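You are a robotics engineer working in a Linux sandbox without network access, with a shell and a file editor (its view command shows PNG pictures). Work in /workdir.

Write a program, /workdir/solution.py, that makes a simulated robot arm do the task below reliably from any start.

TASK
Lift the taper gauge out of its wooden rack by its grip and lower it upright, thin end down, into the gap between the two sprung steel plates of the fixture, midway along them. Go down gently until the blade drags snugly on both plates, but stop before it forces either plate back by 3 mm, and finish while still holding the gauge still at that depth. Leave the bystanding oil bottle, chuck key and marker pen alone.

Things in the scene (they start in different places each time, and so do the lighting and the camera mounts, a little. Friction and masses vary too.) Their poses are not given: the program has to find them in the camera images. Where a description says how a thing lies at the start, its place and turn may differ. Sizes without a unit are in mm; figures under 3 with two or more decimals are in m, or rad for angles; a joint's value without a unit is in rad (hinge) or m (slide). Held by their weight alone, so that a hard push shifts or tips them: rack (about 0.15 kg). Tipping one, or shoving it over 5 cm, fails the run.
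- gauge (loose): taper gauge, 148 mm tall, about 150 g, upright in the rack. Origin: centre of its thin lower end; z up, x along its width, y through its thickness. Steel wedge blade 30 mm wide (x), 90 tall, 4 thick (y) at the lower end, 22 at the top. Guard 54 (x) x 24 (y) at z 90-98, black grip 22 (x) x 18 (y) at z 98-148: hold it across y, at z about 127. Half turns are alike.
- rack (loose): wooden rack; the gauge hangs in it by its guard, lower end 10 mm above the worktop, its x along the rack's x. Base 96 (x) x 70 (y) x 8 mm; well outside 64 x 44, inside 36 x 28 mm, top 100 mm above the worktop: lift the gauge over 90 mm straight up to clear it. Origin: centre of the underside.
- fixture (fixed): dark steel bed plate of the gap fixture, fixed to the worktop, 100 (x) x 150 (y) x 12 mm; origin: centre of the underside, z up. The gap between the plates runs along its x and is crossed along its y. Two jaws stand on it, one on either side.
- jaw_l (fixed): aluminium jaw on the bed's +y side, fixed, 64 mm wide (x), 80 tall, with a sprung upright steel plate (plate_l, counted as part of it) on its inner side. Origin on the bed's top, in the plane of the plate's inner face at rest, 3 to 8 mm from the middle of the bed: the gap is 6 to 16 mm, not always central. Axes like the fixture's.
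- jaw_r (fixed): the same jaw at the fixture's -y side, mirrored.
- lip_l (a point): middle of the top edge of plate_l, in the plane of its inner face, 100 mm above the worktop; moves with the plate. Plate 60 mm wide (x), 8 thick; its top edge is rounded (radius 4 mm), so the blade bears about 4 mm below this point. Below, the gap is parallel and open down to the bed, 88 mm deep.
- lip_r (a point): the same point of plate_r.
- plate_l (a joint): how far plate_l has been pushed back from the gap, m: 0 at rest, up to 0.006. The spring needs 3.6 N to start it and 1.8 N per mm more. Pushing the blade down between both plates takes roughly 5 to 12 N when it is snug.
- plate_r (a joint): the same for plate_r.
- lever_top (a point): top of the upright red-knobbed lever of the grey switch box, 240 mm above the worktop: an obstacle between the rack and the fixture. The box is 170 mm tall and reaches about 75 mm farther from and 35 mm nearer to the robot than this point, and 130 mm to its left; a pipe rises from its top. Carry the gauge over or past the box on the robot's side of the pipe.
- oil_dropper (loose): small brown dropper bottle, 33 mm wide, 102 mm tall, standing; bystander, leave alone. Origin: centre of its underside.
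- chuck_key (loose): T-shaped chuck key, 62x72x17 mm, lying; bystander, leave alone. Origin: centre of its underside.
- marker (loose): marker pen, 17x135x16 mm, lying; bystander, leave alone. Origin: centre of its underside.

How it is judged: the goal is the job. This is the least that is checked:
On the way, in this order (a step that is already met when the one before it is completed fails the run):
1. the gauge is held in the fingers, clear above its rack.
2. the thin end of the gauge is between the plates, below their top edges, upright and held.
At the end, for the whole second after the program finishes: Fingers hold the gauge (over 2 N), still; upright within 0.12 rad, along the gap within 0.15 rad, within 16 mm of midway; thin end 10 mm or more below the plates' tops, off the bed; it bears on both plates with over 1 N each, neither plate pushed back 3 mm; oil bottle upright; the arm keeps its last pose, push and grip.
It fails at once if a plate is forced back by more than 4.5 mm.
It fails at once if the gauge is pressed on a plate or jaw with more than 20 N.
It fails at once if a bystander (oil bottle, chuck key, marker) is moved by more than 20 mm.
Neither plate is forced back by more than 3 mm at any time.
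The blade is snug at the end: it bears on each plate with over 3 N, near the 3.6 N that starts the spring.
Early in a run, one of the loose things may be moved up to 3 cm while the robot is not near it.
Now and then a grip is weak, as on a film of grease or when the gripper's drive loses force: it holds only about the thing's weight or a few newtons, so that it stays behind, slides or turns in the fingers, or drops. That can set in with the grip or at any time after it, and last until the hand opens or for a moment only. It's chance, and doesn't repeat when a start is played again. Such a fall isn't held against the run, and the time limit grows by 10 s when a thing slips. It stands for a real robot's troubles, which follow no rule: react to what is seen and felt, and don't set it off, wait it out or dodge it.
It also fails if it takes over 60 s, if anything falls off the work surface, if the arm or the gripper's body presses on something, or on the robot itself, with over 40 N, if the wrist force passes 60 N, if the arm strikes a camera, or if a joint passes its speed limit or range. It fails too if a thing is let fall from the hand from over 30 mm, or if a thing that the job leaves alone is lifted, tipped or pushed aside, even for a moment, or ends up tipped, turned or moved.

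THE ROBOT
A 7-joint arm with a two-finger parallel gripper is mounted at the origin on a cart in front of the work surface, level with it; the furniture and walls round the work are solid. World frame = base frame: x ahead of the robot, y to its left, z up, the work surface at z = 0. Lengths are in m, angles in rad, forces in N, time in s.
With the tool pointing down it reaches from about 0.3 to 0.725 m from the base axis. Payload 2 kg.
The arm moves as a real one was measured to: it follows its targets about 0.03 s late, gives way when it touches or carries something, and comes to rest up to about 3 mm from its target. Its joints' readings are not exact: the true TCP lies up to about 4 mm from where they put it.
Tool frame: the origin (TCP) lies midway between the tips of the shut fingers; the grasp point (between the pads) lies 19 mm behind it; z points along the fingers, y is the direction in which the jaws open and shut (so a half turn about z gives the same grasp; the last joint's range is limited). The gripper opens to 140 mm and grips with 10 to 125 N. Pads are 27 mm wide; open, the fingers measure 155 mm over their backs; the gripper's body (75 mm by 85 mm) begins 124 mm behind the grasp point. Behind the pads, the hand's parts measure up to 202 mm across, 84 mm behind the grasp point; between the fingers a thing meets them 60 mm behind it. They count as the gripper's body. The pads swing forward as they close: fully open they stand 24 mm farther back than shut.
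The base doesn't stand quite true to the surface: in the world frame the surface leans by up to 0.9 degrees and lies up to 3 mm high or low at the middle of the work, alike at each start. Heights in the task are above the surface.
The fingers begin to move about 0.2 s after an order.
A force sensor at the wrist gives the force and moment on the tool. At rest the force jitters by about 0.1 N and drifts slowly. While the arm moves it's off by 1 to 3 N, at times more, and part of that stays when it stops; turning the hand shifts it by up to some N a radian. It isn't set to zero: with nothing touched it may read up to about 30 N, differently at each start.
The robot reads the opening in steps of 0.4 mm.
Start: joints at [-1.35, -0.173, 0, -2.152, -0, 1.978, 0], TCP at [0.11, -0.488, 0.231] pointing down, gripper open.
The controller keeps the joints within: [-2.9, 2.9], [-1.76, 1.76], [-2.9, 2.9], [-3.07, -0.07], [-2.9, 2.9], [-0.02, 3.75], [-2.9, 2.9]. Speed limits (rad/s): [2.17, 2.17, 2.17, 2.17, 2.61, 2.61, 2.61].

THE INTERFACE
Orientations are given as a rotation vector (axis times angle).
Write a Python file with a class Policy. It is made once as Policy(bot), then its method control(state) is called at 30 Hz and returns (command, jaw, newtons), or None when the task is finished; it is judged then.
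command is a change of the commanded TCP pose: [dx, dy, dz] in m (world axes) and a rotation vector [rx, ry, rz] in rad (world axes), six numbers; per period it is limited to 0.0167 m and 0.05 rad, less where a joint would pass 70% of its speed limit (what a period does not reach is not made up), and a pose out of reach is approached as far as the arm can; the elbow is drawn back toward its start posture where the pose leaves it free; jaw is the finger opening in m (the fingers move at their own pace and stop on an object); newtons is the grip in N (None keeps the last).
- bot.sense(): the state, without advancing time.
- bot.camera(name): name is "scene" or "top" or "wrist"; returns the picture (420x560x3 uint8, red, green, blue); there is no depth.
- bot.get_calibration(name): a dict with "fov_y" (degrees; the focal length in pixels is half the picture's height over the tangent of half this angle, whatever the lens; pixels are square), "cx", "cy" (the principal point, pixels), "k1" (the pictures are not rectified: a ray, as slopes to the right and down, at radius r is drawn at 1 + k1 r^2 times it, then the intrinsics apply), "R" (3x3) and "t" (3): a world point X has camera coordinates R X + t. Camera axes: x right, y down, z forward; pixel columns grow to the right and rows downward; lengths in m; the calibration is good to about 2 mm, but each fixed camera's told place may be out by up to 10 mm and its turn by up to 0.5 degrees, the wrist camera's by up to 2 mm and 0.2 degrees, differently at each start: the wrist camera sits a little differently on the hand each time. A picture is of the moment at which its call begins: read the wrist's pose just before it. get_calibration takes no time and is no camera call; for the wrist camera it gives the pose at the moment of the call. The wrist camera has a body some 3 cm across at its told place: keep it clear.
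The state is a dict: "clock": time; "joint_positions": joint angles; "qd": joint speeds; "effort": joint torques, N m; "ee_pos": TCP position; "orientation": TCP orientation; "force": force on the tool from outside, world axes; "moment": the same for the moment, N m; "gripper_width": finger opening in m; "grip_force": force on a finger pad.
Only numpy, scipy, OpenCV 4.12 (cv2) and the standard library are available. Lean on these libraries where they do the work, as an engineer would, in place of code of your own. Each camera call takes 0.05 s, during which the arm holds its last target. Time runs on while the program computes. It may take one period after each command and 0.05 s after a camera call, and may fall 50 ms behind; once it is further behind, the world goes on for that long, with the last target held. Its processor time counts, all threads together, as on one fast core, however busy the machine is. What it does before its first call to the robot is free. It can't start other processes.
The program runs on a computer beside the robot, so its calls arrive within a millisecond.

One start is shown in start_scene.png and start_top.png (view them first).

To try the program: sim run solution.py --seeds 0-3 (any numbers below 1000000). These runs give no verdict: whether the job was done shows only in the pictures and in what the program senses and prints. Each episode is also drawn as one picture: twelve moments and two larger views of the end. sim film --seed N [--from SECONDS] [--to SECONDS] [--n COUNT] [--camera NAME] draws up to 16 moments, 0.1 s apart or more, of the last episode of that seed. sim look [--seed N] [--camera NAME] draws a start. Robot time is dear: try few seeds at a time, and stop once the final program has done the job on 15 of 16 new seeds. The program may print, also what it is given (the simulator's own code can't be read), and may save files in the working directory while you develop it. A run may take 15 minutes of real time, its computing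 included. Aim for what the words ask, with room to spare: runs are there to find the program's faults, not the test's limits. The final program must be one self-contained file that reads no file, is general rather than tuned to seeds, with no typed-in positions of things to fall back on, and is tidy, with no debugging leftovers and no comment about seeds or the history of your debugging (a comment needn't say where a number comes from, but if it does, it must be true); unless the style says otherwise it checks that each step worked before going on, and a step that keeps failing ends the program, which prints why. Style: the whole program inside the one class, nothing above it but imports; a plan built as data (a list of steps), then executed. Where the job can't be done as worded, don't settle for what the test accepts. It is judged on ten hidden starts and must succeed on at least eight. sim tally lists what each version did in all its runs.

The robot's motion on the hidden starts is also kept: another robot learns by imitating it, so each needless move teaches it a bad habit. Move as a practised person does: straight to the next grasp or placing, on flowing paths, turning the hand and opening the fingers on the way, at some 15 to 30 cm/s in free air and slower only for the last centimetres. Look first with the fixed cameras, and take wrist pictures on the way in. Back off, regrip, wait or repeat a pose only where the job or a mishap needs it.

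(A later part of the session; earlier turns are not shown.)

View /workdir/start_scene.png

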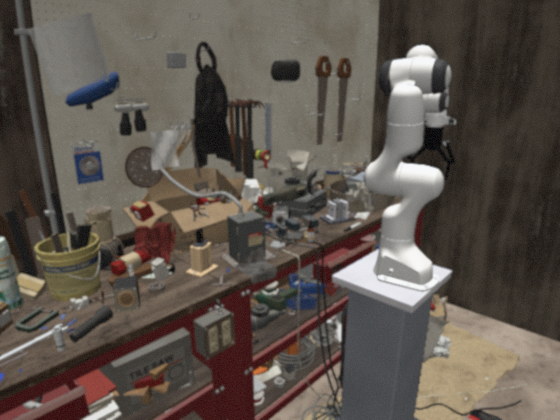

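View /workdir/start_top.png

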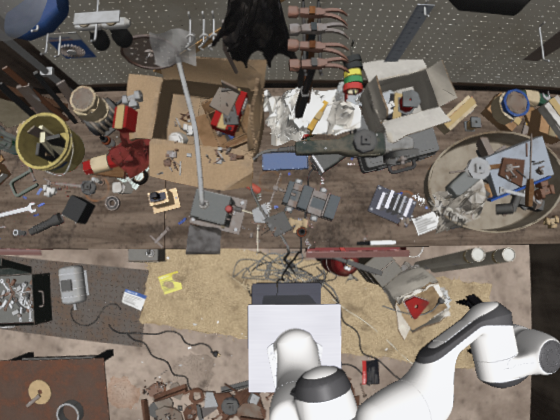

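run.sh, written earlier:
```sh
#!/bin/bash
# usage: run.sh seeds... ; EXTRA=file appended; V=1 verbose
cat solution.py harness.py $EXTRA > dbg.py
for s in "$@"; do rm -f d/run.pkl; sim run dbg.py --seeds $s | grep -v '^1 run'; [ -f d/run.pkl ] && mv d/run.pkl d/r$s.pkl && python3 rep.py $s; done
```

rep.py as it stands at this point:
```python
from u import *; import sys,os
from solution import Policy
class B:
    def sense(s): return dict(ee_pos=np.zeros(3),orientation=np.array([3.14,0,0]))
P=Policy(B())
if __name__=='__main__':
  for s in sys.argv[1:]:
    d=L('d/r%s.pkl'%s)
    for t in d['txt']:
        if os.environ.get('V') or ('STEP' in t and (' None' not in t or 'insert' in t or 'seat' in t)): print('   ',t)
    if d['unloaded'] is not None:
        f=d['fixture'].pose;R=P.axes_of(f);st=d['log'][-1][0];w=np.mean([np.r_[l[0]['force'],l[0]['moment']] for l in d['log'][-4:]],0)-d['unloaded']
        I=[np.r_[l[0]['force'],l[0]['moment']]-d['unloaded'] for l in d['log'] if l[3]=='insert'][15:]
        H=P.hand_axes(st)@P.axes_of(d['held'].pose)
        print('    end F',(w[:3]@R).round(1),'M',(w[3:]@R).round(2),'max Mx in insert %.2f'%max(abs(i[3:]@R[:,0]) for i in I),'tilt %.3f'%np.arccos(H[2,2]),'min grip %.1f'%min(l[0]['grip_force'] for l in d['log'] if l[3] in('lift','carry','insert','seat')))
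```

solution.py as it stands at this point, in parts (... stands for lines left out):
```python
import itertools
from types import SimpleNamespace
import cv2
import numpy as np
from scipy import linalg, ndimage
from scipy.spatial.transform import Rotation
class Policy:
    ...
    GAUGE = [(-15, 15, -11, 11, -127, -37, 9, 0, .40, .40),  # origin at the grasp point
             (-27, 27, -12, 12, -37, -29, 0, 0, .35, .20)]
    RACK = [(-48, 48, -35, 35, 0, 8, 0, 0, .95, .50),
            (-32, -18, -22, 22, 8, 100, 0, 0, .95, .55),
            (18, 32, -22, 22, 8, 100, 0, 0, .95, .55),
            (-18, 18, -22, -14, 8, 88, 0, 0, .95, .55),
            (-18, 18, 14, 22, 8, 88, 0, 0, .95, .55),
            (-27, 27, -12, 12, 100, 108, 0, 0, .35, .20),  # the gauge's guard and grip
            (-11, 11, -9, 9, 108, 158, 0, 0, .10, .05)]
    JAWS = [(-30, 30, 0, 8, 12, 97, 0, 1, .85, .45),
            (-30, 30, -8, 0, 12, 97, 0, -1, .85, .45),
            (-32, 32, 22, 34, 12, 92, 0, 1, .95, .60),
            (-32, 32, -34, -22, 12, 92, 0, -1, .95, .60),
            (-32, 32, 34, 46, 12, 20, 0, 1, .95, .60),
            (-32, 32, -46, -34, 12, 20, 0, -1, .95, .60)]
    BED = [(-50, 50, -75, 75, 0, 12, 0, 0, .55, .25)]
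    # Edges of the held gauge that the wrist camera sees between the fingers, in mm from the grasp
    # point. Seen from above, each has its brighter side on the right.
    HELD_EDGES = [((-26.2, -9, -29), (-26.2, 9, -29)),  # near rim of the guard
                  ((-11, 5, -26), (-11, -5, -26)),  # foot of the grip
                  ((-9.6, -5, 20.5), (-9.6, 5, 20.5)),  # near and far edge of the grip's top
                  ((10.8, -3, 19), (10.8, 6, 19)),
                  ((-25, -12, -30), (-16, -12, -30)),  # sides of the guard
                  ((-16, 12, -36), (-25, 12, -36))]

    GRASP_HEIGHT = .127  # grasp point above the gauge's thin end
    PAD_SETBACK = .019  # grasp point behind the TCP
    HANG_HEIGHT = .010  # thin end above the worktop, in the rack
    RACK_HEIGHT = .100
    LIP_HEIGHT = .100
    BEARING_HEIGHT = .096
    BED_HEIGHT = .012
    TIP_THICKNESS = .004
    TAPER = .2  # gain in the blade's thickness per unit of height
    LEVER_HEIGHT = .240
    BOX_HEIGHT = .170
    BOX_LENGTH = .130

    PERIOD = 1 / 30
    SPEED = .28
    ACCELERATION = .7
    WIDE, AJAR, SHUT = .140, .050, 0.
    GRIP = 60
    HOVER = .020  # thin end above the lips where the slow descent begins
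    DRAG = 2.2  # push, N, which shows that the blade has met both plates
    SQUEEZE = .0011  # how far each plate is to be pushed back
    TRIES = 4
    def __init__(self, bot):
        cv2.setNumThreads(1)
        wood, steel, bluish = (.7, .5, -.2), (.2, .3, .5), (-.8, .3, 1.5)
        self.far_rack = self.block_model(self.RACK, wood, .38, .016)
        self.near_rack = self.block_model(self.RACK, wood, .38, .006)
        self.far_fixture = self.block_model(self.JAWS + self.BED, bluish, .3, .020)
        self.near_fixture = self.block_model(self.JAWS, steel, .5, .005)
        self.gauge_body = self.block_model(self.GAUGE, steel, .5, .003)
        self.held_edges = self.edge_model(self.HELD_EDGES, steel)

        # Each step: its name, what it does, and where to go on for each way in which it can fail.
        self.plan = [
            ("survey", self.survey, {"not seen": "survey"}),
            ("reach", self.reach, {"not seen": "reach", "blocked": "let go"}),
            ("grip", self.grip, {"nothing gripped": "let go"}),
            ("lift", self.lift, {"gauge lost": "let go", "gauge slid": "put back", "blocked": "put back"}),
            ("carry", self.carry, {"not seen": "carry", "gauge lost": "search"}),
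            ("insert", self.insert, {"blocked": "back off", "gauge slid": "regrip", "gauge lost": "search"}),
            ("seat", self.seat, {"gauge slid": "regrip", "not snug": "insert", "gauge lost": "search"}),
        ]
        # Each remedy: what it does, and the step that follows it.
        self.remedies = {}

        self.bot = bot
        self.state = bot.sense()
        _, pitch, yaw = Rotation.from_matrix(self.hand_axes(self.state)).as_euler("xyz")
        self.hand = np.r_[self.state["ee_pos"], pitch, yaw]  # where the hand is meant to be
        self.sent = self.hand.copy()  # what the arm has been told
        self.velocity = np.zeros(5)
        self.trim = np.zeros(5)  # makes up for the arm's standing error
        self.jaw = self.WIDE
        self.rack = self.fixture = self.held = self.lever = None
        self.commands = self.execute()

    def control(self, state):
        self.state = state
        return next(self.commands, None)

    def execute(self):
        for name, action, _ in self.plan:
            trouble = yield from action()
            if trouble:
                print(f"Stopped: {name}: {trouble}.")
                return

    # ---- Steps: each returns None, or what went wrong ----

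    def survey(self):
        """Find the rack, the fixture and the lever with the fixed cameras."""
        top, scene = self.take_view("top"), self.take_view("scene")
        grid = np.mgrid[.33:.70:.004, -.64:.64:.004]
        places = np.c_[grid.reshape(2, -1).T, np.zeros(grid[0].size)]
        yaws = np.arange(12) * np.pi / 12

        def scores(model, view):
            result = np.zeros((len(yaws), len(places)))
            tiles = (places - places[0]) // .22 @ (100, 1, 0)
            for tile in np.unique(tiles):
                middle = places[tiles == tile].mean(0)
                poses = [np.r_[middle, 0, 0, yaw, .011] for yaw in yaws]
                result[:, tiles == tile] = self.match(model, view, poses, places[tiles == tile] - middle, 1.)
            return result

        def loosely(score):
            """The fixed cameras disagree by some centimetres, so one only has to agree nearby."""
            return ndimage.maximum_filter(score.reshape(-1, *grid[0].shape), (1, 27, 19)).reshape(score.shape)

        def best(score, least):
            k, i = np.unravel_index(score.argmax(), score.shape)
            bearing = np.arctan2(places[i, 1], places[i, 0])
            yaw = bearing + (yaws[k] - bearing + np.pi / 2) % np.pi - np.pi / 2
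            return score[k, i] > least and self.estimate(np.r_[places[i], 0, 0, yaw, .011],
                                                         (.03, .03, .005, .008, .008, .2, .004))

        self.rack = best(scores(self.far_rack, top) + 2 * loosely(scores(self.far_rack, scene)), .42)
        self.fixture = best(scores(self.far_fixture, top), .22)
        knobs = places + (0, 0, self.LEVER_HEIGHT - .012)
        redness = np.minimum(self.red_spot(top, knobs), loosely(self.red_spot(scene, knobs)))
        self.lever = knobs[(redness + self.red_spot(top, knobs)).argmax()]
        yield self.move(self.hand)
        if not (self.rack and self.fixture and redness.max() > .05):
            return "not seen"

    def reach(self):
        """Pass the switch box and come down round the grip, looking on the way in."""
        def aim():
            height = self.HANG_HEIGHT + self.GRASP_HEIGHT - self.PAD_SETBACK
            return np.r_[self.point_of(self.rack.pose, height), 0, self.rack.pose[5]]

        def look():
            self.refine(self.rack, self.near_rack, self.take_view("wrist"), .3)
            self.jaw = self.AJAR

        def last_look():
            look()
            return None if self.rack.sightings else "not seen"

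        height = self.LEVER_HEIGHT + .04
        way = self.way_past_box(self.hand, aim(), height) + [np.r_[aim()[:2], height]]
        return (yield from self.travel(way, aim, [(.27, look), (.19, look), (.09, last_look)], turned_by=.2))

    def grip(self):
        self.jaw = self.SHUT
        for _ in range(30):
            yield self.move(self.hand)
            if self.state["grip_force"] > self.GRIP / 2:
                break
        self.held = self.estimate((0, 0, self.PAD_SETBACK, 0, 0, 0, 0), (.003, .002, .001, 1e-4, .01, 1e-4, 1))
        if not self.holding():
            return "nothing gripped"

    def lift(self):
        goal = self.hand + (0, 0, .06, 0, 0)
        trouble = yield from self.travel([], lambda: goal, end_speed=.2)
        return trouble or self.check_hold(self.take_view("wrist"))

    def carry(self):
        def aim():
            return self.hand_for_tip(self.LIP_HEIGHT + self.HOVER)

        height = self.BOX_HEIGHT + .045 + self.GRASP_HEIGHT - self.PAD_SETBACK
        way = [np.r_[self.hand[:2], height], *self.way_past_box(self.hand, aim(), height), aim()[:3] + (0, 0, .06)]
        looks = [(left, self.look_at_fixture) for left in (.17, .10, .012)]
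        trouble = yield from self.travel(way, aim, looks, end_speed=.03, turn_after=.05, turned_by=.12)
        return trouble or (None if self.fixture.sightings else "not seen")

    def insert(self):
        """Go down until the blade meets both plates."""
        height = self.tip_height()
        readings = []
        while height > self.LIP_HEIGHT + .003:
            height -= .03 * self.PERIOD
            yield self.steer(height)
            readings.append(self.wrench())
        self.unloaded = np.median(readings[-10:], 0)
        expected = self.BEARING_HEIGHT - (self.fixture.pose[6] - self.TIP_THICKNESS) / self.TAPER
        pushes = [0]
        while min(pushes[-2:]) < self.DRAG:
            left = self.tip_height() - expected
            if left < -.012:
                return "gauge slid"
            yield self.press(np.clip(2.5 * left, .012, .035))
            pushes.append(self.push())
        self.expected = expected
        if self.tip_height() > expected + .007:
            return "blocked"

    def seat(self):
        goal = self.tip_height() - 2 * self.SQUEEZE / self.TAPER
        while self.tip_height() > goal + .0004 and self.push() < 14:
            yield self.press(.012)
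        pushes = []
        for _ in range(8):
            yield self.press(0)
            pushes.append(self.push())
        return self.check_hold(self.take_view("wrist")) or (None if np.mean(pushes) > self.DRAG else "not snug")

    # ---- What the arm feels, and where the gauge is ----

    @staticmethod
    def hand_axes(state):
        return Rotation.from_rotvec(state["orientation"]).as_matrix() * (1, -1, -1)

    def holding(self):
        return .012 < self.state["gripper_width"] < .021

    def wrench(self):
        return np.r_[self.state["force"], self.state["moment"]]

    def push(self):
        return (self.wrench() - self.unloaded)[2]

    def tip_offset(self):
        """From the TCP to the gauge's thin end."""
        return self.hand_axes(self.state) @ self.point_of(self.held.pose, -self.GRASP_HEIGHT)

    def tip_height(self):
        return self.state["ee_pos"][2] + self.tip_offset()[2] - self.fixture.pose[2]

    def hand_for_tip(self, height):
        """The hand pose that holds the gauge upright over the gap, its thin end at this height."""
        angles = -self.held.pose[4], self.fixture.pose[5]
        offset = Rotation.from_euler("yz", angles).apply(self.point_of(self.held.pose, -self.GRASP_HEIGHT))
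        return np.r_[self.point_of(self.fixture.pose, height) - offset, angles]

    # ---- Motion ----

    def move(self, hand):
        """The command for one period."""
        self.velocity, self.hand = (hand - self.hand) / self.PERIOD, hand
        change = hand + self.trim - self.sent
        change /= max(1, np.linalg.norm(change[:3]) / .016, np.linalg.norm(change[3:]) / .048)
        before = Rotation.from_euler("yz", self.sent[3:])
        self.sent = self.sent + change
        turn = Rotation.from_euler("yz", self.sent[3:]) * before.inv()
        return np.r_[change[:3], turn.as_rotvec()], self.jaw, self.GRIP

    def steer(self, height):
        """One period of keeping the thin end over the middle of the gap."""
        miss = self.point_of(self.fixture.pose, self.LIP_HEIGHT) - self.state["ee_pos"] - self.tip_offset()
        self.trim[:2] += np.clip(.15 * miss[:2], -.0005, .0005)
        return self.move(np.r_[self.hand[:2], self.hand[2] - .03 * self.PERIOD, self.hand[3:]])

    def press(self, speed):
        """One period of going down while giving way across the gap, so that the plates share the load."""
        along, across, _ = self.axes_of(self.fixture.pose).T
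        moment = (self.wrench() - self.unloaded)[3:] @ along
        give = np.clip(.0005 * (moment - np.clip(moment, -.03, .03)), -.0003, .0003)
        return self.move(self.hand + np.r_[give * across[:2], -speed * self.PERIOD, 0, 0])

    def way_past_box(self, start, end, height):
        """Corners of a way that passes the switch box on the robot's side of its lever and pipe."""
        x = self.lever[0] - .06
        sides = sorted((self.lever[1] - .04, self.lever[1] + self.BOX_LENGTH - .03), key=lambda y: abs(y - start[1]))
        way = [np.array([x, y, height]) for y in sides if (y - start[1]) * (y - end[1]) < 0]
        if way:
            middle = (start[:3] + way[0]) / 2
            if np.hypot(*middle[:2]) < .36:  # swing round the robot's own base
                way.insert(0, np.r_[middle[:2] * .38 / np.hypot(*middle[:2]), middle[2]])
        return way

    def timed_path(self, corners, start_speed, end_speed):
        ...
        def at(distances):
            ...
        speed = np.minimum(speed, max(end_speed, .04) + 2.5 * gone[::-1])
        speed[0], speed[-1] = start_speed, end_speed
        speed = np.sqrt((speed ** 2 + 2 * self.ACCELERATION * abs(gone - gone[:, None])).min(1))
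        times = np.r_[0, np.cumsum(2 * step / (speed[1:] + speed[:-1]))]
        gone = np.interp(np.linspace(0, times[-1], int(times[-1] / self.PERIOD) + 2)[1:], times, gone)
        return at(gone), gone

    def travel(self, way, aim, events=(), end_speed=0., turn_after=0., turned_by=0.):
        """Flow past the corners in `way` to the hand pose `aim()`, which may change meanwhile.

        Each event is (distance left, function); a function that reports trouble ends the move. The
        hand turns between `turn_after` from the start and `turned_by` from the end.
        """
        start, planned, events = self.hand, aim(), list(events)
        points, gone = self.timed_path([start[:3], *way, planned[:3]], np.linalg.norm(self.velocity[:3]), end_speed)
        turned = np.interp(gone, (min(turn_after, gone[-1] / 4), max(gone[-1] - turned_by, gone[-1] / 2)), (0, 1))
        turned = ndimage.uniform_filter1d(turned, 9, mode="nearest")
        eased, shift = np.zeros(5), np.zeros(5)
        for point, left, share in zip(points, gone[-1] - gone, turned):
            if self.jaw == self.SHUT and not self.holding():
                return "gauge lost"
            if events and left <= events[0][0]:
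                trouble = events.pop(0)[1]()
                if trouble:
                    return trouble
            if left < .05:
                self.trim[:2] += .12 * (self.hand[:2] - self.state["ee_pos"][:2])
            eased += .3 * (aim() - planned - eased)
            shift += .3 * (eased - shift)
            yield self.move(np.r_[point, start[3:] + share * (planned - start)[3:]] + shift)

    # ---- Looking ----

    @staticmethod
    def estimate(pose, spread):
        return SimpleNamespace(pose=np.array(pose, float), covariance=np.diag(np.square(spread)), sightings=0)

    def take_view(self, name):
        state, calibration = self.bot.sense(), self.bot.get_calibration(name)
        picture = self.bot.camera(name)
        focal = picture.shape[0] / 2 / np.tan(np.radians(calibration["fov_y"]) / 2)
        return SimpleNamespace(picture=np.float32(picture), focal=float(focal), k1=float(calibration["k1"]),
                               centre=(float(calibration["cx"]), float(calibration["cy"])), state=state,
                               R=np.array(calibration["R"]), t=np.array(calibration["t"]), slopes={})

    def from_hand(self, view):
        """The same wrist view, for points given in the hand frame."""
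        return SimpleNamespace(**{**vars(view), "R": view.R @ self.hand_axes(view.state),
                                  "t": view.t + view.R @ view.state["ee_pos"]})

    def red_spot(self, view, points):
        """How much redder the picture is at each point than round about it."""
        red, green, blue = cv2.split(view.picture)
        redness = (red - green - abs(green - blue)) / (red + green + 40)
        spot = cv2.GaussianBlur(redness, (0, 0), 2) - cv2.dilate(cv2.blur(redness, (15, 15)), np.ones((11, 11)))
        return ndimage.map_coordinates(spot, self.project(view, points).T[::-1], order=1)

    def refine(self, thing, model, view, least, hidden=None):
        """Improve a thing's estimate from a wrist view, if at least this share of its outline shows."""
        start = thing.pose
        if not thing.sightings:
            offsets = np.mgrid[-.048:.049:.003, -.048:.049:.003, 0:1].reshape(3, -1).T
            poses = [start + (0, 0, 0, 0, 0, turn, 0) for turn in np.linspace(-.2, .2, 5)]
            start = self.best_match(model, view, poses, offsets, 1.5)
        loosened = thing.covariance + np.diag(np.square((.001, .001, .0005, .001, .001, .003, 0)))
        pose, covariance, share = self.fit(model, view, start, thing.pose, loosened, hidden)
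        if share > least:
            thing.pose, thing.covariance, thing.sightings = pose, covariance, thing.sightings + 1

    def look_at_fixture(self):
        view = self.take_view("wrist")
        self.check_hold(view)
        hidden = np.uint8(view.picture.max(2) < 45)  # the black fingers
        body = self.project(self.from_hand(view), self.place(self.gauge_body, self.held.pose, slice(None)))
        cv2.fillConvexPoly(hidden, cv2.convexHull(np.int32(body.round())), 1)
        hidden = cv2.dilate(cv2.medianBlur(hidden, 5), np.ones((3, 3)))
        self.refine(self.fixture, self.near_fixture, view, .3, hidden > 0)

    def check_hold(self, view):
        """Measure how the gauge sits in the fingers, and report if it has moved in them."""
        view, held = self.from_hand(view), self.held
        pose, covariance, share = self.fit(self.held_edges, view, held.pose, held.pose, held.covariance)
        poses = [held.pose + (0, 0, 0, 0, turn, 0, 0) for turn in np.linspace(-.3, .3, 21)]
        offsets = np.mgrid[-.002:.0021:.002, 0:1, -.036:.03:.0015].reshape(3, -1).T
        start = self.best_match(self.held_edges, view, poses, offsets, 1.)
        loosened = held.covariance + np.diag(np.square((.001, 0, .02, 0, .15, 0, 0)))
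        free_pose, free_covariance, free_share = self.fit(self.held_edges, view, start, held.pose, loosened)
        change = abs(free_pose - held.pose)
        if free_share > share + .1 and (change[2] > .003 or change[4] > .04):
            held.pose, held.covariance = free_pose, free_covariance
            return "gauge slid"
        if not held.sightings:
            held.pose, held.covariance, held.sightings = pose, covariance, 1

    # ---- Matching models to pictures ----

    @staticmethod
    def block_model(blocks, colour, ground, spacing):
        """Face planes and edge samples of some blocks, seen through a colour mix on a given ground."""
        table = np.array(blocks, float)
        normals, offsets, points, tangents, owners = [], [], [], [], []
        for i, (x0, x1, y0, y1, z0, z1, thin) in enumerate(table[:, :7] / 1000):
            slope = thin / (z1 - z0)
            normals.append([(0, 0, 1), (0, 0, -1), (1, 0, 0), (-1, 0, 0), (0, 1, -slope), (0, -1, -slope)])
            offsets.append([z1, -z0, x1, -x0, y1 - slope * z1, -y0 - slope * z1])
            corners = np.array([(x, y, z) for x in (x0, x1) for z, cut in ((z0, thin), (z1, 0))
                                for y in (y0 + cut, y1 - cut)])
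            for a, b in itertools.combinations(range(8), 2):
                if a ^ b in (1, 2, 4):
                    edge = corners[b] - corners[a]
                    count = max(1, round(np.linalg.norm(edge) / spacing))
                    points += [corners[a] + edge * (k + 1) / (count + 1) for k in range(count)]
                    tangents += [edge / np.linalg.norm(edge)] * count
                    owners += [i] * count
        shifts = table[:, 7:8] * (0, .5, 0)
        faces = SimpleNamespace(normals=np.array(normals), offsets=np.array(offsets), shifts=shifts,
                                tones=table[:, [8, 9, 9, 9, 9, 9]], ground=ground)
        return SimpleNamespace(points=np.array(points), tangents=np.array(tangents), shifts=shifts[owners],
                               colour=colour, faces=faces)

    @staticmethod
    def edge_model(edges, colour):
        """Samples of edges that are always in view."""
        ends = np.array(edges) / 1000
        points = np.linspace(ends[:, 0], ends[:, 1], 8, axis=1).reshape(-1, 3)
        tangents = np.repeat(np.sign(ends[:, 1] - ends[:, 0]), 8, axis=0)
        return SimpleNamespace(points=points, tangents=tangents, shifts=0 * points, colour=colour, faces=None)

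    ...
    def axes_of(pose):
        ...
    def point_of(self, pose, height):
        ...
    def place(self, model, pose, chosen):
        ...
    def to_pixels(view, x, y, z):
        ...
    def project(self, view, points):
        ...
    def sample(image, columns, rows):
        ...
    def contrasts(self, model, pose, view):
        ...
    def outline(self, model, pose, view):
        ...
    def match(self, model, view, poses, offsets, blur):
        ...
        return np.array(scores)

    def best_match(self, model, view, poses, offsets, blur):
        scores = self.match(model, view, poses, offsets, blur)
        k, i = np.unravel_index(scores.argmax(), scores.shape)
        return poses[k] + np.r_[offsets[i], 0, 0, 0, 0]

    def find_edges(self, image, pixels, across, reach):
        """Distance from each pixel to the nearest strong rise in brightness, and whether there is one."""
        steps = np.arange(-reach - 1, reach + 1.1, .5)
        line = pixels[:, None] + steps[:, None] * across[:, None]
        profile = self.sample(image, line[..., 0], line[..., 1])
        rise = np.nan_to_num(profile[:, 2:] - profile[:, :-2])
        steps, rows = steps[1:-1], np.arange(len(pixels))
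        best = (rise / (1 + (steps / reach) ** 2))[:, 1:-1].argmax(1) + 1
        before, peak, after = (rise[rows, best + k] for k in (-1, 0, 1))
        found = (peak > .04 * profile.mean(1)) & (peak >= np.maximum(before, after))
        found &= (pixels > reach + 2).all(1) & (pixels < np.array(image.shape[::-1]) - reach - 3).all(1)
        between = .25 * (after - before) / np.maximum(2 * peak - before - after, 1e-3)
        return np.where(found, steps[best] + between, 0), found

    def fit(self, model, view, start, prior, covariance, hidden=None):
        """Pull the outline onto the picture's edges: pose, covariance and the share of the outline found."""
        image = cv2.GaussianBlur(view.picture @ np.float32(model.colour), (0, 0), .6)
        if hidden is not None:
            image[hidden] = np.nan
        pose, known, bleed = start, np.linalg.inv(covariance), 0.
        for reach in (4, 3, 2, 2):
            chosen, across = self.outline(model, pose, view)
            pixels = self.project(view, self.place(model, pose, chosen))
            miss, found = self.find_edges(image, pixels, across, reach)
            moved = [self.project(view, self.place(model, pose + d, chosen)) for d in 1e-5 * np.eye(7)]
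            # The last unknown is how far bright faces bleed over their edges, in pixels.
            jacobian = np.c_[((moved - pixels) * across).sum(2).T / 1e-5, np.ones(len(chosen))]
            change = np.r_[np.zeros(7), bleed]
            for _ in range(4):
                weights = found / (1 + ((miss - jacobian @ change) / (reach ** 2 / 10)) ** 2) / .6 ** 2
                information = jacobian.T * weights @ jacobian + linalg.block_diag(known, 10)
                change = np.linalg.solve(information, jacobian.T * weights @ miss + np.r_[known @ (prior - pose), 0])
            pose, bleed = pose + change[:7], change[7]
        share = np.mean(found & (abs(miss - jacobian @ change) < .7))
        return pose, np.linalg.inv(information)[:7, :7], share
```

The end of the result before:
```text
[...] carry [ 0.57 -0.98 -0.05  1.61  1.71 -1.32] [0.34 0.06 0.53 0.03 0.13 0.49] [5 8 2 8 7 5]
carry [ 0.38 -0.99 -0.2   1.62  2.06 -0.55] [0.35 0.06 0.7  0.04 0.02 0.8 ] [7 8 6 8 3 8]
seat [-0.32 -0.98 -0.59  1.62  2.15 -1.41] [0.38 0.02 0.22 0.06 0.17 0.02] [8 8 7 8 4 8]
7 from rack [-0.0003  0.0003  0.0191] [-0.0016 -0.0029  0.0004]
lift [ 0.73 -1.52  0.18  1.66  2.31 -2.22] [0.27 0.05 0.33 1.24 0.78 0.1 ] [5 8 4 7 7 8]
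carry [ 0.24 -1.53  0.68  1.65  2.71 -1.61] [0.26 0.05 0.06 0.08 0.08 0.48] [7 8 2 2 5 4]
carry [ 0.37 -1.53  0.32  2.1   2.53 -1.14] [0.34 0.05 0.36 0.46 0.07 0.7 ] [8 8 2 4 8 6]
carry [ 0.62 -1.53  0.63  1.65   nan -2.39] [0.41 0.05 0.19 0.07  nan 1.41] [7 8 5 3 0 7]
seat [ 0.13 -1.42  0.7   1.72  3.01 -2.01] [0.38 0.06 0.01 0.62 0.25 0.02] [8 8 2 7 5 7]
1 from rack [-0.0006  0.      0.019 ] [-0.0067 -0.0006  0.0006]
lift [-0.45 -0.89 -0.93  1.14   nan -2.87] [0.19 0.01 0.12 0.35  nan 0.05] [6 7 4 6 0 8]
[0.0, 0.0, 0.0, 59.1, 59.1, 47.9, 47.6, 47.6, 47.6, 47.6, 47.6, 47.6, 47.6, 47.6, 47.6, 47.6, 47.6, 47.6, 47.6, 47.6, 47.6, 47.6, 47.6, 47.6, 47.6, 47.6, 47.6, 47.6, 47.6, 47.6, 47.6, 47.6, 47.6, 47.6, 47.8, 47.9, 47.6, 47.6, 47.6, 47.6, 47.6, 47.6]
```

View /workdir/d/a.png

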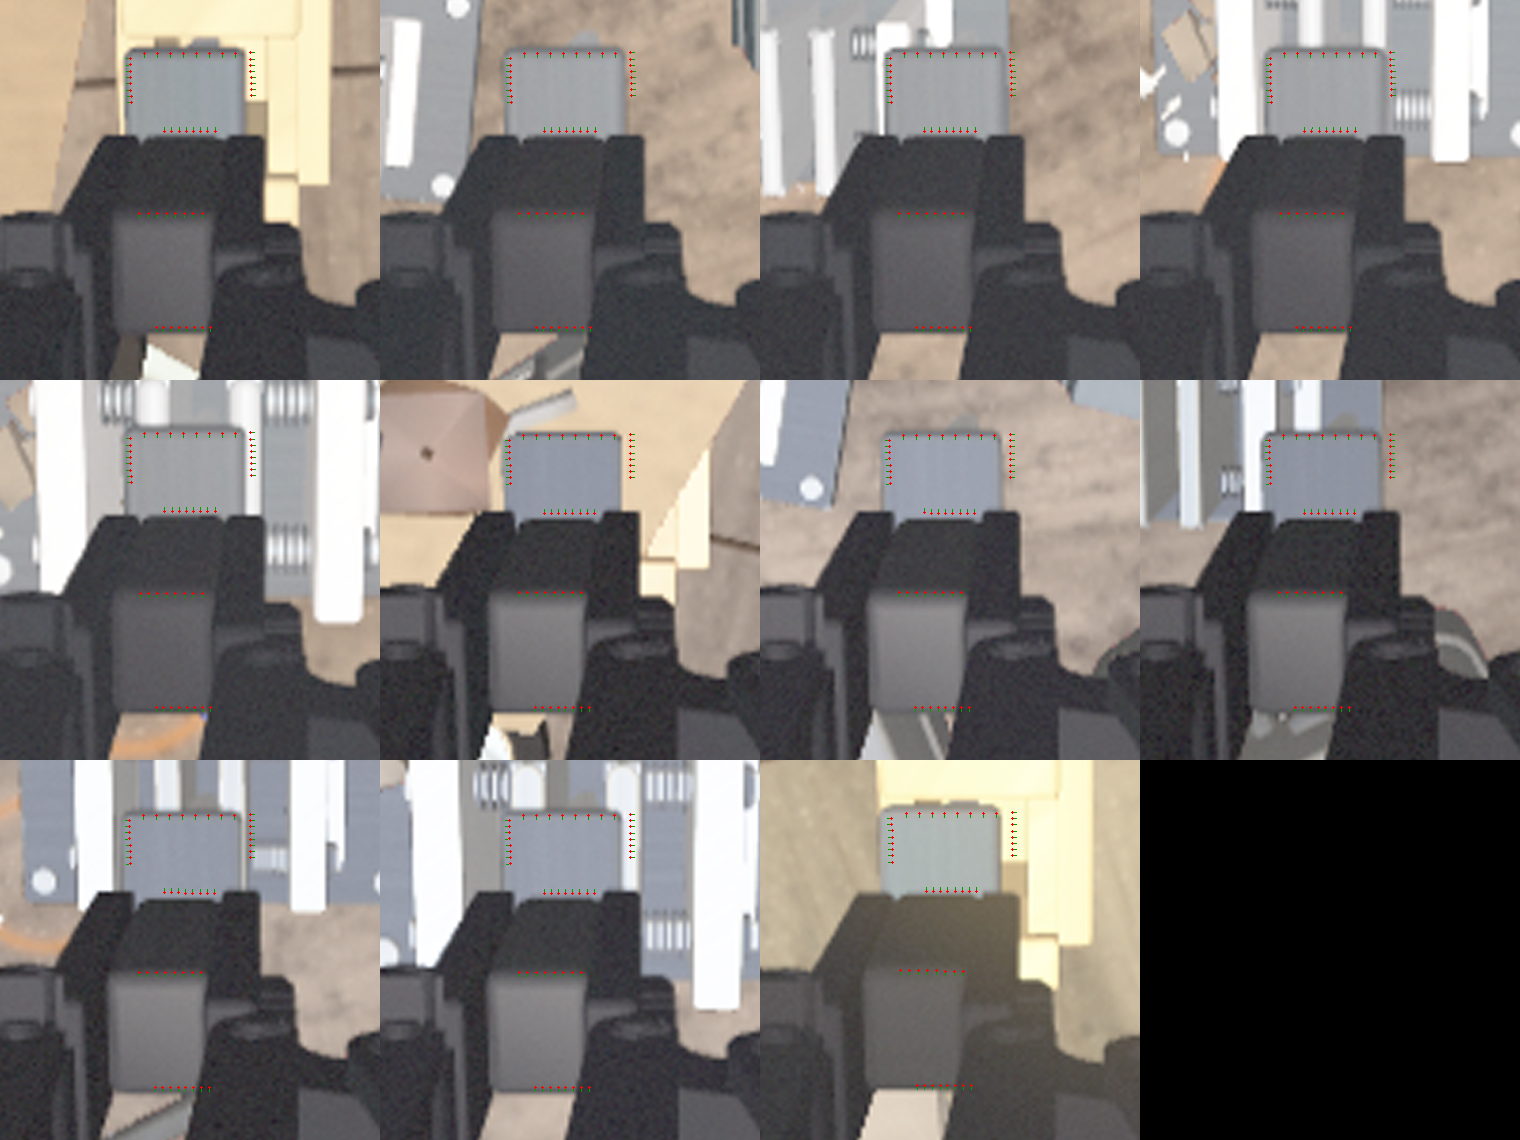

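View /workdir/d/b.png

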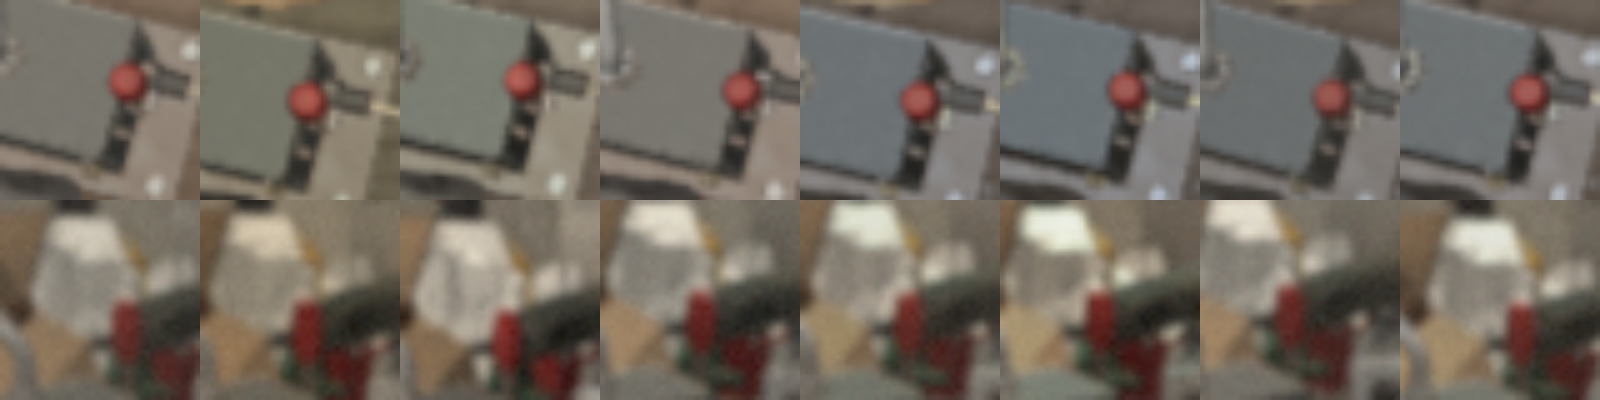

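```bash
cd /workdir; cat > ed.py <<'E'
s=open('solution.py').read()
def between(a,b,new):
    global s
    i=s.index(a);j=s.index(b,i);s=s[:i]+new+s[j:]
def sub(a,b):
    global s
    assert s.count(a)==1,(a,s.count(a));s=s.replace(a,b)
def save(): open('solution.py','w').write(s)
E
python3 - <<'E'
from ed import *
between("    GAUGE = [","    RACK = [","")
between("    # Edges of the held gauge","    GRASP_HEIGHT",'''    # Edges of the held gauge that the wrist camera sees between the fingers, in mm from the grasp
    # point. Seen from above, each has its brighter side on the right.
    GRIP_FOOT = [((-10.7, 4, -26), (-10.7, -4, -26))]
    GRIP_TOP = [((11.1, -4, 19), (11.1, 4, 19))]
    GUARD_RIM = [((-26.7, -8, -29), (-26.7, 8, -29))]
    GUARD_SIDES = [((-25, -12, -30), (-16, -12, -30)), ((-16, 12, -36), (-25, 12, -36))]

''')
between("        self.gauge_body =","        self.bot = bot",'''        self.grip_foot = self.edge_model(self.GRIP_FOOT, steel)
        self.cross_edges = self.edge_model(self.GRIP_FOOT + self.GRIP_TOP + self.GUARD_RIM, steel)
        self.side_edges = self.edge_model(self.GUARD_SIDES, wood)

        # A step: its name, what it does, and what follows each kind of trouble. Trouble that is
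        # not listed ends the program.
        self.plan = [
            ("survey", self.survey, {"not seen": "survey"}),
            ("reach", self.reach, {"not seen": "stand off", "blocked": "stand off"}),
            ("grip", self.grip, {"gauge lost": "stand off", "weak grip": "let go"}),
            ("lift", self.lift, {"gauge lost": "let go", "weak grip": "put back", "blocked": "put back"}),
            ("carry", self.carry, {"not seen": "back off", "blocked": "back off",
                                   "left in rack": "let go", "left in gap": "regrip"}),
            ("insert", self.insert, {"blocked": "back off", "gap missed": "back off",
                                     "weak grip": "regrip", "gauge lost": "regrip"}),
            ("seat", self.seat, {"not snug": "back off", "weak grip": "regrip", "gauge lost": "regrip"}),
        ]
        # A remedy: what it does, and the step at which the plan is taken up again.
        self.remedies = {
            "stand off": (self.stand_off, "reach"),
            "let go": (self.let_go, "reach"),
            "put back": (self.put_back, "reach"),
            "back off": (self.back_off, "carry"),
            "regrip": (self.regrip, "insert"),
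        }

''')
sub("        self.commands = self","        self.unloaded = None  # the wrist's reading while the gauge hangs free\n        self.commands = self")
between("    def execute","    # ---- Steps",'''    def execute(self):
        """Work through the plan, yielding one command per period."""
        names = [name for name, _, _ in self.plan]
        failures = dict.fromkeys(names, 0)
        index = 0
        while index < len(self.plan):
            name, action, on_trouble = self.plan[index]
            trouble = yield from action()
            if not trouble:
                index += 1
                continue
            yield from self.brake()
            failures[name] += 1
            following = on_trouble.get(trouble)
            if not following or failures[name] == self.TRIES:
                print(f"Giving up at step '{name}', try {failures[name]}: {trouble}.")
                return
            print(f"Step '{name}': {trouble}; going on with '{following}'.")
            if following in self.remedies:
                remedy, resume = self.remedies[following]
                trouble = yield from remedy()
                if trouble:
                    print(f"Giving up: '{following}' did not work: {trouble}.")
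                    return
                following = resume
            index = names.index(following)

''')
between("        knobs = places","    def reach",'''        yield self.move(self.hand)
        if not (self.rack and self.fixture):
            return "not seen"
        between = (places[:, 1] - self.rack.pose[1]) * (places[:, 1] - self.fixture.pose[1]) < 0
        knobs = places + (0, 0, self.LEVER_HEIGHT - .01)
        confirmed = loosely(self.redness(scene, knobs))[0] > .1
        redness = self.redness(top, knobs, ring=7) * between * confirmed
        self.lever = knobs[redness.argmax()]
        return None if redness.max() > .08 else "not seen"

''')
between("    def reach","    # ---- What the arm feels",'''    def reach(self):
        """Pass the switch box and come down round the grip, looking on the way in."""
        def aim():
            return self.hand_for_tip(self.rack, self.HANG_HEIGHT)

        def look():
            self.refine(self.rack, self.near_rack, self.take_view("wrist"), .2)
            self.jaw = self.AJAR

        def last_look():
            look()
            return None if self.rack.seen else "not seen"

        self.expect_new_hold()
        height = self.LEVER_HEIGHT + .04
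        way = self.way_past_box(aim(), height)
        if way:
            way.append(np.r_[aim()[:2], height])
        return (yield from self.travel(way, aim, [(.27, look), (.19, look), (.10, last_look)], turned_by=.2))

    def grip(self):
        self.jaw = self.SHUT
        for _ in range(21):
            yield self.move(self.hand)
            if self.gripping_firmly():
                break
        yield self.move(self.hand)
        return self.felt_trouble()

    def lift(self):
        """Start up out of the rack, and see that the gauge comes along while the well still guides it."""
        goal = self.hand + (0, 0, .06, 0, 0)
        trouble = yield from self.travel([], lambda: goal, end_speed=.2)
        return trouble or self.hold_trouble()

    def carry(self):
        """Rise clear, pass the switch box and bring the thin end over the gap, looking on the way in."""
        def aim():
            return self.hand_for_tip(self.fixture, self.LIP_HEIGHT + self.HOVER)

        height = self.BOX_HEIGHT + .045 + self.GRASP_HEIGHT - self.PAD_SETBACK
        way = self.way_past_box(aim(), height)
        if way:
            way = [np.r_[self.hand[:2], height], *way, aim()[:3] + (0, 0, .06)]
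        looks = [(left, self.look_at_fixture) for left in (.17, .10, .015)]
        trouble = yield from self.travel(way, aim, looks, self.ENTRY_SPEED, turn_after=.07, turned_by=.12)
        if trouble == "gauge lost":
            for thing, place in ((self.rack, "left in rack"), (self.fixture, "left in gap")):
                if np.linalg.norm(self.hand[:2] - thing.pose[:2]) < .015:
                    return place
        return trouble or (None if self.fixture.seen else "not seen")

    def insert(self):
        """Go down into the gap until the blade meets both plates."""
        readings = []
        while self.tip_height() > self.LIP_HEIGHT + .003:
            yield self.steer()
            readings.append(self.wrench())
            if readings[-1][2] - readings[0][2] > 3 * self.DRAG:
                return "blocked"
        if readings or self.unloaded is None:
            self.unloaded = np.median(readings[-10:] + [self.wrench()], 0)
        pushes = [0]
        while min(pushes[-2:]) < self.DRAG:
            left = self.tip_height() - self.meeting_height()
            if left < -.012 or not self.holding():
                return self.hold_trouble() or "gap missed"
            yield self.press(np.clip(2.5 * left, self.PRESS_SPEED, self.ENTRY_SPEED))
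            pushes.append(self.push())
        if self.tip_height() > self.meeting_height() + .008:
            self.look_at_fixture()  # the gauge may have slid down in the fingers
        return "blocked" if self.tip_height() > self.meeting_height() + .008 else None

    def seat(self):
        """Wedge the plates a little apart, come to rest, and check that the gauge is snug and held."""
        met = max(self.tip_height(), self.meeting_height() - .002)
        goal = max(met - 2 * self.SQUEEZE / self.TAPER, self.BED_HEIGHT + .006)
        for _ in range(60):
            if self.tip_height() < goal or self.push() > self.MOST_PUSH:
                break
            yield self.press(self.PRESS_SPEED)
        pushes = []
        for _ in range(6):
            yield self.press(0)
            pushes.append(self.push())
        snug = np.mean(pushes) > self.DRAG and self.tip_height() < met - .003
        return self.hold_trouble() or (None if snug else "not snug")

    # ---- Remedies ----

    def let_go(self, opening=AJAR):
        self.jaw = opening
        for _ in range(30):
            yield self.move(self.hand)
            if self.state["gripper_width"] > opening - .005:
                return None
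        return "the fingers do not open"

    def stand_off(self):
        """Open the hand and rise to where the rack can be searched for afresh."""
        trouble = yield from self.let_go()
        goal = np.r_[self.hand[:2], self.LEVER_HEIGHT + .02, self.hand[3:]]
        self.rack = self.estimate(self.rack.pose, self.ROUGHLY)
        return trouble or (yield from self.travel([], lambda: goal, guarded=False))

    def put_back(self):
        """Hang the gauge in the rack again; meeting the rack early only shortens the way down."""
        goal = self.hand.copy()
        goal[2] = self.hand_for_tip(self.rack, self.HANG_HEIGHT + .001)[2]
        yield from self.travel([], lambda: goal)
        return (yield from self.let_go())

    def back_off(self):
        """Draw the gauge straight up to where the fixture can be searched for afresh."""
        goal = self.hand + (0, 0, max(self.LIP_HEIGHT + 2 * self.HOVER - self.tip_height(), self.HOVER), 0, 0)
        self.fixture = self.estimate(self.fixture.pose, self.ROUGHLY)
        return (yield from self.travel([], lambda: goal, guarded=False))

    def regrip(self):
        """Take a fresh hold of the gauge while it stands in the gap."""
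        height = min(self.tip_height(), self.meeting_height()) if self.holding() else self.meeting_height()
        trouble = yield from self.let_go(self.CAGE if self.holding() else self.AJAR)
        self.expect_new_hold()
        goal = self.hand.copy()
        goal[2] = self.hand_for_tip(self.fixture, height)[2]
        trouble = trouble or (yield from self.travel([], lambda: goal))
        if trouble:
            return trouble
        yield from self.grip()
        self.gauge_moved(self.take_view("wrist"))
        return None if self.holding() else "gauge lost"

''')
sub('''    def wrench(self):''','''    def gripping_firmly(self):
        return self.state["grip_force"] > self.GRIP / 3

    def felt_trouble(self):
        if not self.holding():
            return "gauge lost"
        return None if self.gripping_firmly() else "weak grip"

    def hold_trouble(self):
        """What the fingers and a wrist picture show to be wrong with the hold, if anything."""
        if self.holding() and self.gauge_moved(self.take_view("wrist")):
            return "weak grip"
        return self.felt_trouble()

    def expect_new_hold(self):
        """Take the gauge to sit in the hand as intended; sideways the fingers always centre it alike."""
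        self.held[[0, 2, 4]] = 0, self.PAD_SETBACK, 0
        self.foot_mark = None

    def wrench(self):''')
sub("self.rack = self.fixture = self.held = self.lever = None","""self.rack = self.fixture = self.lever = None
        self.held = np.zeros(7)  # pose of the gauge's grasp point in the hand frame
        self.foot_mark = None  # where the foot of the grip showed when that was measured""")
between("    def hand_for_tip","    # ---- Motion",'''    def meeting_height(self):
        """Height of the thin end at which the blade just fills the gap that was seen."""
        return self.BEARING_HEIGHT - (self.fixture.pose[6] - self.TIP_THICKNESS) / self.TAPER

    def hand_for_tip(self, thing, height):
        """The hand pose that has the gauge upright and square to a thing, its thin end this high over it."""
        angles = -self.held[4], thing.pose[5]
        offset = Rotation.from_euler("yz", angles).apply(self.point_of(self.held, -self.GRASP_HEIGHT))
        return np.r_[self.point_of(thing.pose, height) - offset, angles]

''')
sub("self.point_of(self.held.pose, -self.GRASP_HEIGHT)","self.point_of(self.held, -self.GRASP_HEIGHT)")
sub("    def steer(self, height):",'''    def brake(self):
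        velocity = self.velocity
        periods = int(np.linalg.norm(velocity[:3]) / (2 * self.ACCELERATION * self.PERIOD))
        for left in range(periods, 0, -1):
            yield self.move(self.hand + velocity * self.PERIOD * left / (periods + 1))
        self.velocity = np.zeros(5)

    def steer(self):''')
sub("One period of keeping the thin end","One period of going down with the thin end kept")
sub("np.r_[self.hand[:2], self.hand[2] - .03 * self.PERIOD, self.hand[3:]]","self.hand - (0, 0, self.ENTRY_SPEED * self.PERIOD, 0, 0)")
sub("def way_past_box(self, start, end, height):","def way_past_box(self, end, height):")
sub("        x = self.lever[0] - .06\n","        start, x = self.hand, self.lever[0] - .06\n")
sub("turned_by=0.):","turned_by=0., guarded=True):")
sub("from the end.\n","from the end. A guarded move\n        stops short at a sudden force.\n")
sub("        eased, shift = np.zeros(5), np.zeros(5)\n","        eased, shift, usual = np.zeros(5), np.zeros(5), self.wrench()[:3]\n")
sub('''            if events and left <= events[0][0]:
                trouble = events.pop(0)[1]()
                if trouble:
                    return trouble
''','''            usual += .08 * (self.state["force"] - usual)
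            if guarded and np.linalg.norm(self.state["force"] - usual) > self.KNOCK:
                self.velocity = np.zeros(5)
                return "blocked"
            due = [function for distance, function in events if left <= distance]
            events = events[len(due):]
            trouble = due and due[-1]()
            if trouble:
                return trouble
''')
sub("start, planned, events = self.hand, aim(), list(events)","start, planned = self.hand, aim()")
sub("sightings=0","seen=False");sub("if not thing.sightings","if not thing.seen");sub("thing.sightings = pose, covariance, thing.sightings + 1","thing.seen = pose, covariance, True")
between("    def red_spot","    def refine",'''    def redness(self, view, points, ring=0):
        """How red the picture is at each point, less the reddest place on a ring (pixels) round it."""
        red, green, blue = cv2.split(cv2.GaussianBlur(view.picture, (0, 0), 1.2))
        level = (red - green - abs(green - blue)) / (red + green + 40)
        if ring:
            circle = cv2.circle(np.zeros((2 * ring + 1,) * 2, np.uint8), (ring, ring), ring, 1)
            level -= cv2.dilate(np.maximum(level, 0), circle)
        return ndimage.map_coordinates(level, self.project(view, points).T[::-1], order=1)

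''')
between("    def look_at_fixture","    # ---- Matching",'''    def look_at_fixture(self):
        """Measure the gap and the hold from one picture, leaving out what the guard and fingers hide."""
        view = self.take_view("wrist")
        self.gauge_moved(view)
        guard = np.array(list(itertools.product((-.028, .028), (-.013, .013), (-.037, -.029))))
        fingers = np.array(list(itertools.product((-.015, .015), (-.02, .02), (0, .06))))
        hidden = np.zeros(view.picture.shape[:2], np.uint8)
        for corners in (guard @ self.axes_of(self.held).T + self.held[:3], fingers):
            pixels = self.project(self.from_hand(view), corners)
            cv2.fillConvexPoly(hidden, cv2.convexHull(np.int32(pixels.round())), 1)
        self.refine(self.fixture, self.near_fixture, view, .3, hidden > 0)

    def foot_offset(self, view):
        """How many pixels the foot of the grip lies from where the measured hold puts it."""
        chosen, across = self.outline(self.grip_foot, self.held, view)
        pixels = self.project(view, self.place(self.grip_foot, self.held, chosen))
        miss, found = self.find_edges(self.shade(view, self.grip_foot), pixels, across, 3, least=.15)
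        return np.median(miss[found]) if found.mean() > .5 else np.nan

    def gauge_moved(self, view):
        """Update how the gauge sits in the fingers, and tell whether it has slid or turned in them."""
        view, fresh = self.from_hand(view), self.foot_mark is None
        if not fresh and abs(self.foot_offset(view) - self.foot_mark) < .6:
            return False

        def measure(model, turns, offsets, spread):
            poses = [self.held + (0, 0, 0, 0, turn, 0, 0) for turn in turns]
            start = self.best_match(model, view, poses, offsets.reshape(3, -1).T, 1.)
            return self.fit(model, view, start, self.held, np.diag(np.square(spread) + 1e-12))[0]

        if fresh:
            pose = measure(self.cross_edges, [0], np.mgrid[-.006:.006:13j, 0:1, -.036:.012:33j],
                           (.004, 0, .02, 0, 0, 0, 0))
            moved = abs(pose[2] - self.held[2]) > .004
            if not moved:
                pose = measure(self.cross_edges, [0], np.mgrid[-.006:.006:13j, 0:1, 0:1], (.004, 0, 0, 0, 0, 0, 0))
            self.held = pose
            if not self.fixture.seen:  # the guard's sides stand out against the rack, but not the jaws
                self.held = measure(self.side_edges, [0], np.mgrid[0:1, -.004:.004:17j, 0:1], (0, .002, 0, 0, 0, 0, 0))
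        else:
            moved = True
            self.held = measure(self.cross_edges, np.linspace(-.3, .3, 21), np.mgrid[0:1, 0:1, -.036:.036:49j],
                                (.0005, 0, .02, 0, .1, 0, 0))
        self.foot_mark = self.foot_offset(view)
        return moved

''')
sub('''    def find_edges(self, image, pixels, across, reach):''','''    @staticmethod
    def shade(view, model):
        return cv2.GaussianBlur(view.picture @ np.float32(model.colour), (0, 0), .6)

    def find_edges(self, image, pixels, across, reach, least=.04):''')
sub("peak > .04 *","peak > least *")
sub("image = cv2.GaussianBlur(view.picture @ np.float32(model.colour), (0, 0), .6)","image = self.shade(view, model)")
sub("linalg.block_diag(known, 10)","linalg.block_diag(known, model.bleed ** -2)")
sub("colour=colour, faces=faces)","colour=colour, faces=faces, bleed=.3)")
sub("shifts=0 * points, colour=colour, faces=None)","shifts=0 * points,\n                               colour=colour, faces=None, bleed=.02)")
sub('''self.estimate(np.r_[places[i], 0, 0, yaw, .011],
                                                         (.03, .03, .005, .008, .008, .2, .004))''',"self.estimate(np.r_[places[i], 0, 0, yaw, self.MEAN_GAP], self.ROUGHLY)")
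sub("yaw, .011]","yaw, self.MEAN_GAP]")
sub("    RACK_HEIGHT = .100\n","")
sub("    TIP_THICKNESS","    MEAN_GAP = .011\n    TIP_THICKNESS")
between("    SPEED = .28","    GRIP = 60",'''    SPEED, ENTRY_SPEED, PRESS_SPEED = .28, .035, .013
    ACCELERATION = .7
    WIDE, AJAR, CAGE, SHUT = .140, .050, .034, 0.  # finger openings
''')
sub("    TRIES = 4\n","""    MOST_PUSH = 14
    KNOCK = 10  # sudden force, N, that stops a free move
    ROUGHLY = (.03, .03, .005, .008, .008, .2, .004)  # spread of a pose that the wrist camera has yet to see
    TRIES = 4
""")
save()
E
sed -i "s/d\['held'\].pose/d['held']/" rep.py
cat > t5.py <<'E'
from rep import *
import time
class Bot(B):
    def camera(s,n): return s.d[n][0]
    def get_calibration(s,n): return s.d[n][1]
for s in range(8):
    b=Bot();b.d=L('d/s%d.pkl'%s);p=Policy(b);list(p.survey());print(s,p.rack.pose,p.lever, p.redness(p.take_view('top'),p.lever[None],7))
c=b.d['top'][1];g=np.mgrid[.33:.7:.004,-.35:.5:.004,.23:.24].reshape(3,-1).T
for s in range(8,48):
    b.d['top']=(cv2.imread('lk/t%d.png'%s)[...,::-1],c);r=p.redness(p.take_view('top'),g,7);i=r.argmax();print(g[i][:2],round(r[i],2),round(r[np.linalg.norm(g-g[i],axis=1)>.03].max(),2),end='|')
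E
python3 t5.py; echo; ./run.sh 1 2 3 11 31
```

```text
0 [0.546  0.436  0.     0.     0.     1.5708 0.011 ] [ 0.33 -0.64  0.23] [-0.0291]
1 [0.482 0.496 0.    0.    0.    1.309 0.011] [ 0.33 -0.64  0.23] [-0.0221]
2 [0.546  0.424  0.     0.     0.     1.0472 0.011 ] [ 0.33 -0.64  0.23] [-0.0401]
3 [0.438  0.44   0.     0.     0.     1.5708 0.011 ] [ 0.33 -0.64  0.23] [-0.0208]
4 [0.446 0.528 0.    0.    0.    1.309 0.011] [ 0.33 -0.64  0.23] [-0.007]
5 [0.462  0.488  0.     0.     0.     1.0472 0.011 ] [ 0.33 -0.64  0.23] [-0.0218]
6 [0.462  0.5    0.     0.     0.     1.5708 0.011 ] [ 0.33 -0.64  0.23] [-0.0283]
7 [0.574  0.42   0.     0.     0.     1.8326 0.011 ] [ 0.33 -0.64  0.23] [-0.0211]
[0.438 0.182] 0.23 0.21|[ 0.658 -0.066] 0.23 0.21|[ 0.662 -0.022] 0.21 0.21|[ 0.638 -0.058] 0.24 0.2|[0.45  0.186] 0.22 0.2|[0.458 0.174] 0.21 0.16|[ 0.646 -0.046] 0.25 0.23|[0.446 0.174] 0.19 0.18|[ 0.662 -0.054] 0.22 0.22|[0.454 0.178] 0.2 0.13|[0.446 0.17 ] 0.22 0.21|[0.442 0.182] 0.21 0.18|[0.442 0.19 ] 0.22 0.22|[0.43 0.19] 0.18 0.18|[0.43  0.174] 0.21 0.2|[0.454 0.194] 0.21 0.17|[ 0.67  -0.062] 0.2 0.19|[0.454 0.19 ] 0.19 0.16|[0.438 0.186] 0.2 0.18|[ 0.666 -0.038] 0.23 0.23|[ 0.662 -0.026] 0.23 0.22|[0.43  0.174] 0.23 0.19|[ 0.666 -0.058] 0.23 0.21|[0.45  0.186] 0.21 0.2|[0.442 0.186] 0.21 0.2|[0.422 0.166] 0.23 0.22|[0.454 0.182] 0.18 0.13|[0.442 0.182] 0.19 0.14|[ 0.646 -0.062] 0.2 0.2|[0.438 0.174] 0.2 0.18|[ 0.646 -0.058] 0.2 0.19|[0.454 0.166] 0.22 0.21|[ 0.65  -0.074] 0.2 0.2|[0.43  0.182] 0.19 0.18|[0.434 0.186] 0.19 0.16|[0.45  0.174] 0.21 0.18|[0.442 0.17 ] 0.22 0.22|[ 0.646 -0.042] 0.23 0.22|[0.458 0.166] 0.22 0.2|[0.45 0.17] 0.23 0.23|
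seed 1: ran (4.8 s, 2.82 s of it while the program computed)
  peaks (forces smoothed over 0.04 s; joint_speed as a share of its limit): {'wrist_N': 0.05, 'joint_speed': 0.0}
  printed:
    Step 'survey': not seen; going on with 'survey'.
    Step 'survey': not seen; going on with 'survey'.
    Step 'survey': not seen; going on with 'survey'.
    Giving up at step 'survey', try 4: not seen.
seed 1 drawn, picture: /workdir/pics/film_15_1.png
    0.90 STEP survey not seen  w 0.140049 g 0.0
    1.71 STEP survey not seen  w 0.140049 g 0.0
    2.52 STEP survey not seen  w 0.140049 g 0.0
    3.35 STEP survey not seen  w 0.140049 g 0.0
seed 2: ran (4.64 s, 2.66 s of it while the program computed)
  peaks (forces smoothed over 0.04 s; joint_speed as a share of its limit): {'wrist_N': 0.05, 'joint_speed': 0.0}
  printed:
    Step 'survey': not seen; going on with 'survey'.
    Step 'survey': not seen; going on with 'survey'.
    Step 'survey': not seen; going on with 'survey'.
    Giving up at step 'survey', try 4: not seen.
seed 2 drawn, picture: /workdir/pics/film_16_2.png
    0.85 STEP survey not seen  w 0.140049 g 0.0
    1.61 STEP survey not seen  w 0.140049 g 0.0
    2.38 STEP survey not seen  w 0.140049 g 0.0
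    3.19 STEP survey not seen  w 0.140049 g 0.0
seed 3: ran (4.71 s, 2.73 s of it while the program computed)
  peaks (forces smoothed over 0.04 s; joint_speed as a share of its limit): {'wrist_N': 0.05, 'joint_speed': 0.0}
  printed:
    Step 'survey': not seen; going on with 'survey'.
    Step 'survey': not seen; going on with 'survey'.
    Step 'survey': not seen; going on with 'survey'.
    Giving up at step 'survey', try 4: not seen.
seed 3 drawn, picture: /workdir/pics/film_17_3.png
    0.83 STEP survey not seen  w 0.140049 g 0.0
    1.62 STEP survey not seen  w 0.140049 g 0.0
    2.42 STEP survey not seen  w 0.140049 g 0.0
    3.26 STEP survey not seen  w 0.140049 g 0.0
seed 11: ran (4.98 s, 2.99 s of it while the program computed)
  peaks (forces smoothed over 0.04 s; joint_speed as a share of its limit): {'wrist_N': 0.05, 'joint_speed': 0.0}
  printed:
    Step 'survey': not seen; going on with 'survey'.
    Step 'survey': not seen; going on with 'survey'.
    Step 'survey': not seen; going on with 'survey'.
    Giving up at step 'survey', try 4: not seen.
seed 11 drawn, picture: /workdir/pics/film_18_11.png
    0.85 STEP survey not seen  w 0.140049 g 0.0
    1.76 STEP survey not seen  w 0.140049 g 0.0
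    2.56 STEP survey not seen  w 0.140049 g 0.0
    3.52 STEP survey not seen  w 0.140049 g 0.0
seed 31: ran (4.68 s, 2.69 s of it while the program computed)
  peaks (forces smoothed over 0.04 s; joint_speed as a share of its limit): {'wrist_N': 0.05, 'joint_speed': 0.0}
  printed:
    Step 'survey': not seen; going on with 'survey'.
    Step 'survey': not seen; going on with 'survey'.
    Step 'survey': not seen; going on with 'survey'.
    Giving up at step 'survey', try 4: not seen.
seed 31 drawn, picture: /workdir/pics/film_19_31.png
    0.85 STEP survey not seen  w 0.140049 g 0.0
    1.63 STEP survey not seen  w 0.140049 g 0.0
    2.43 STEP survey not seen  w 0.140049 g 0.0
    3.23 STEP survey not seen  w 0.140049 g 0.0
```

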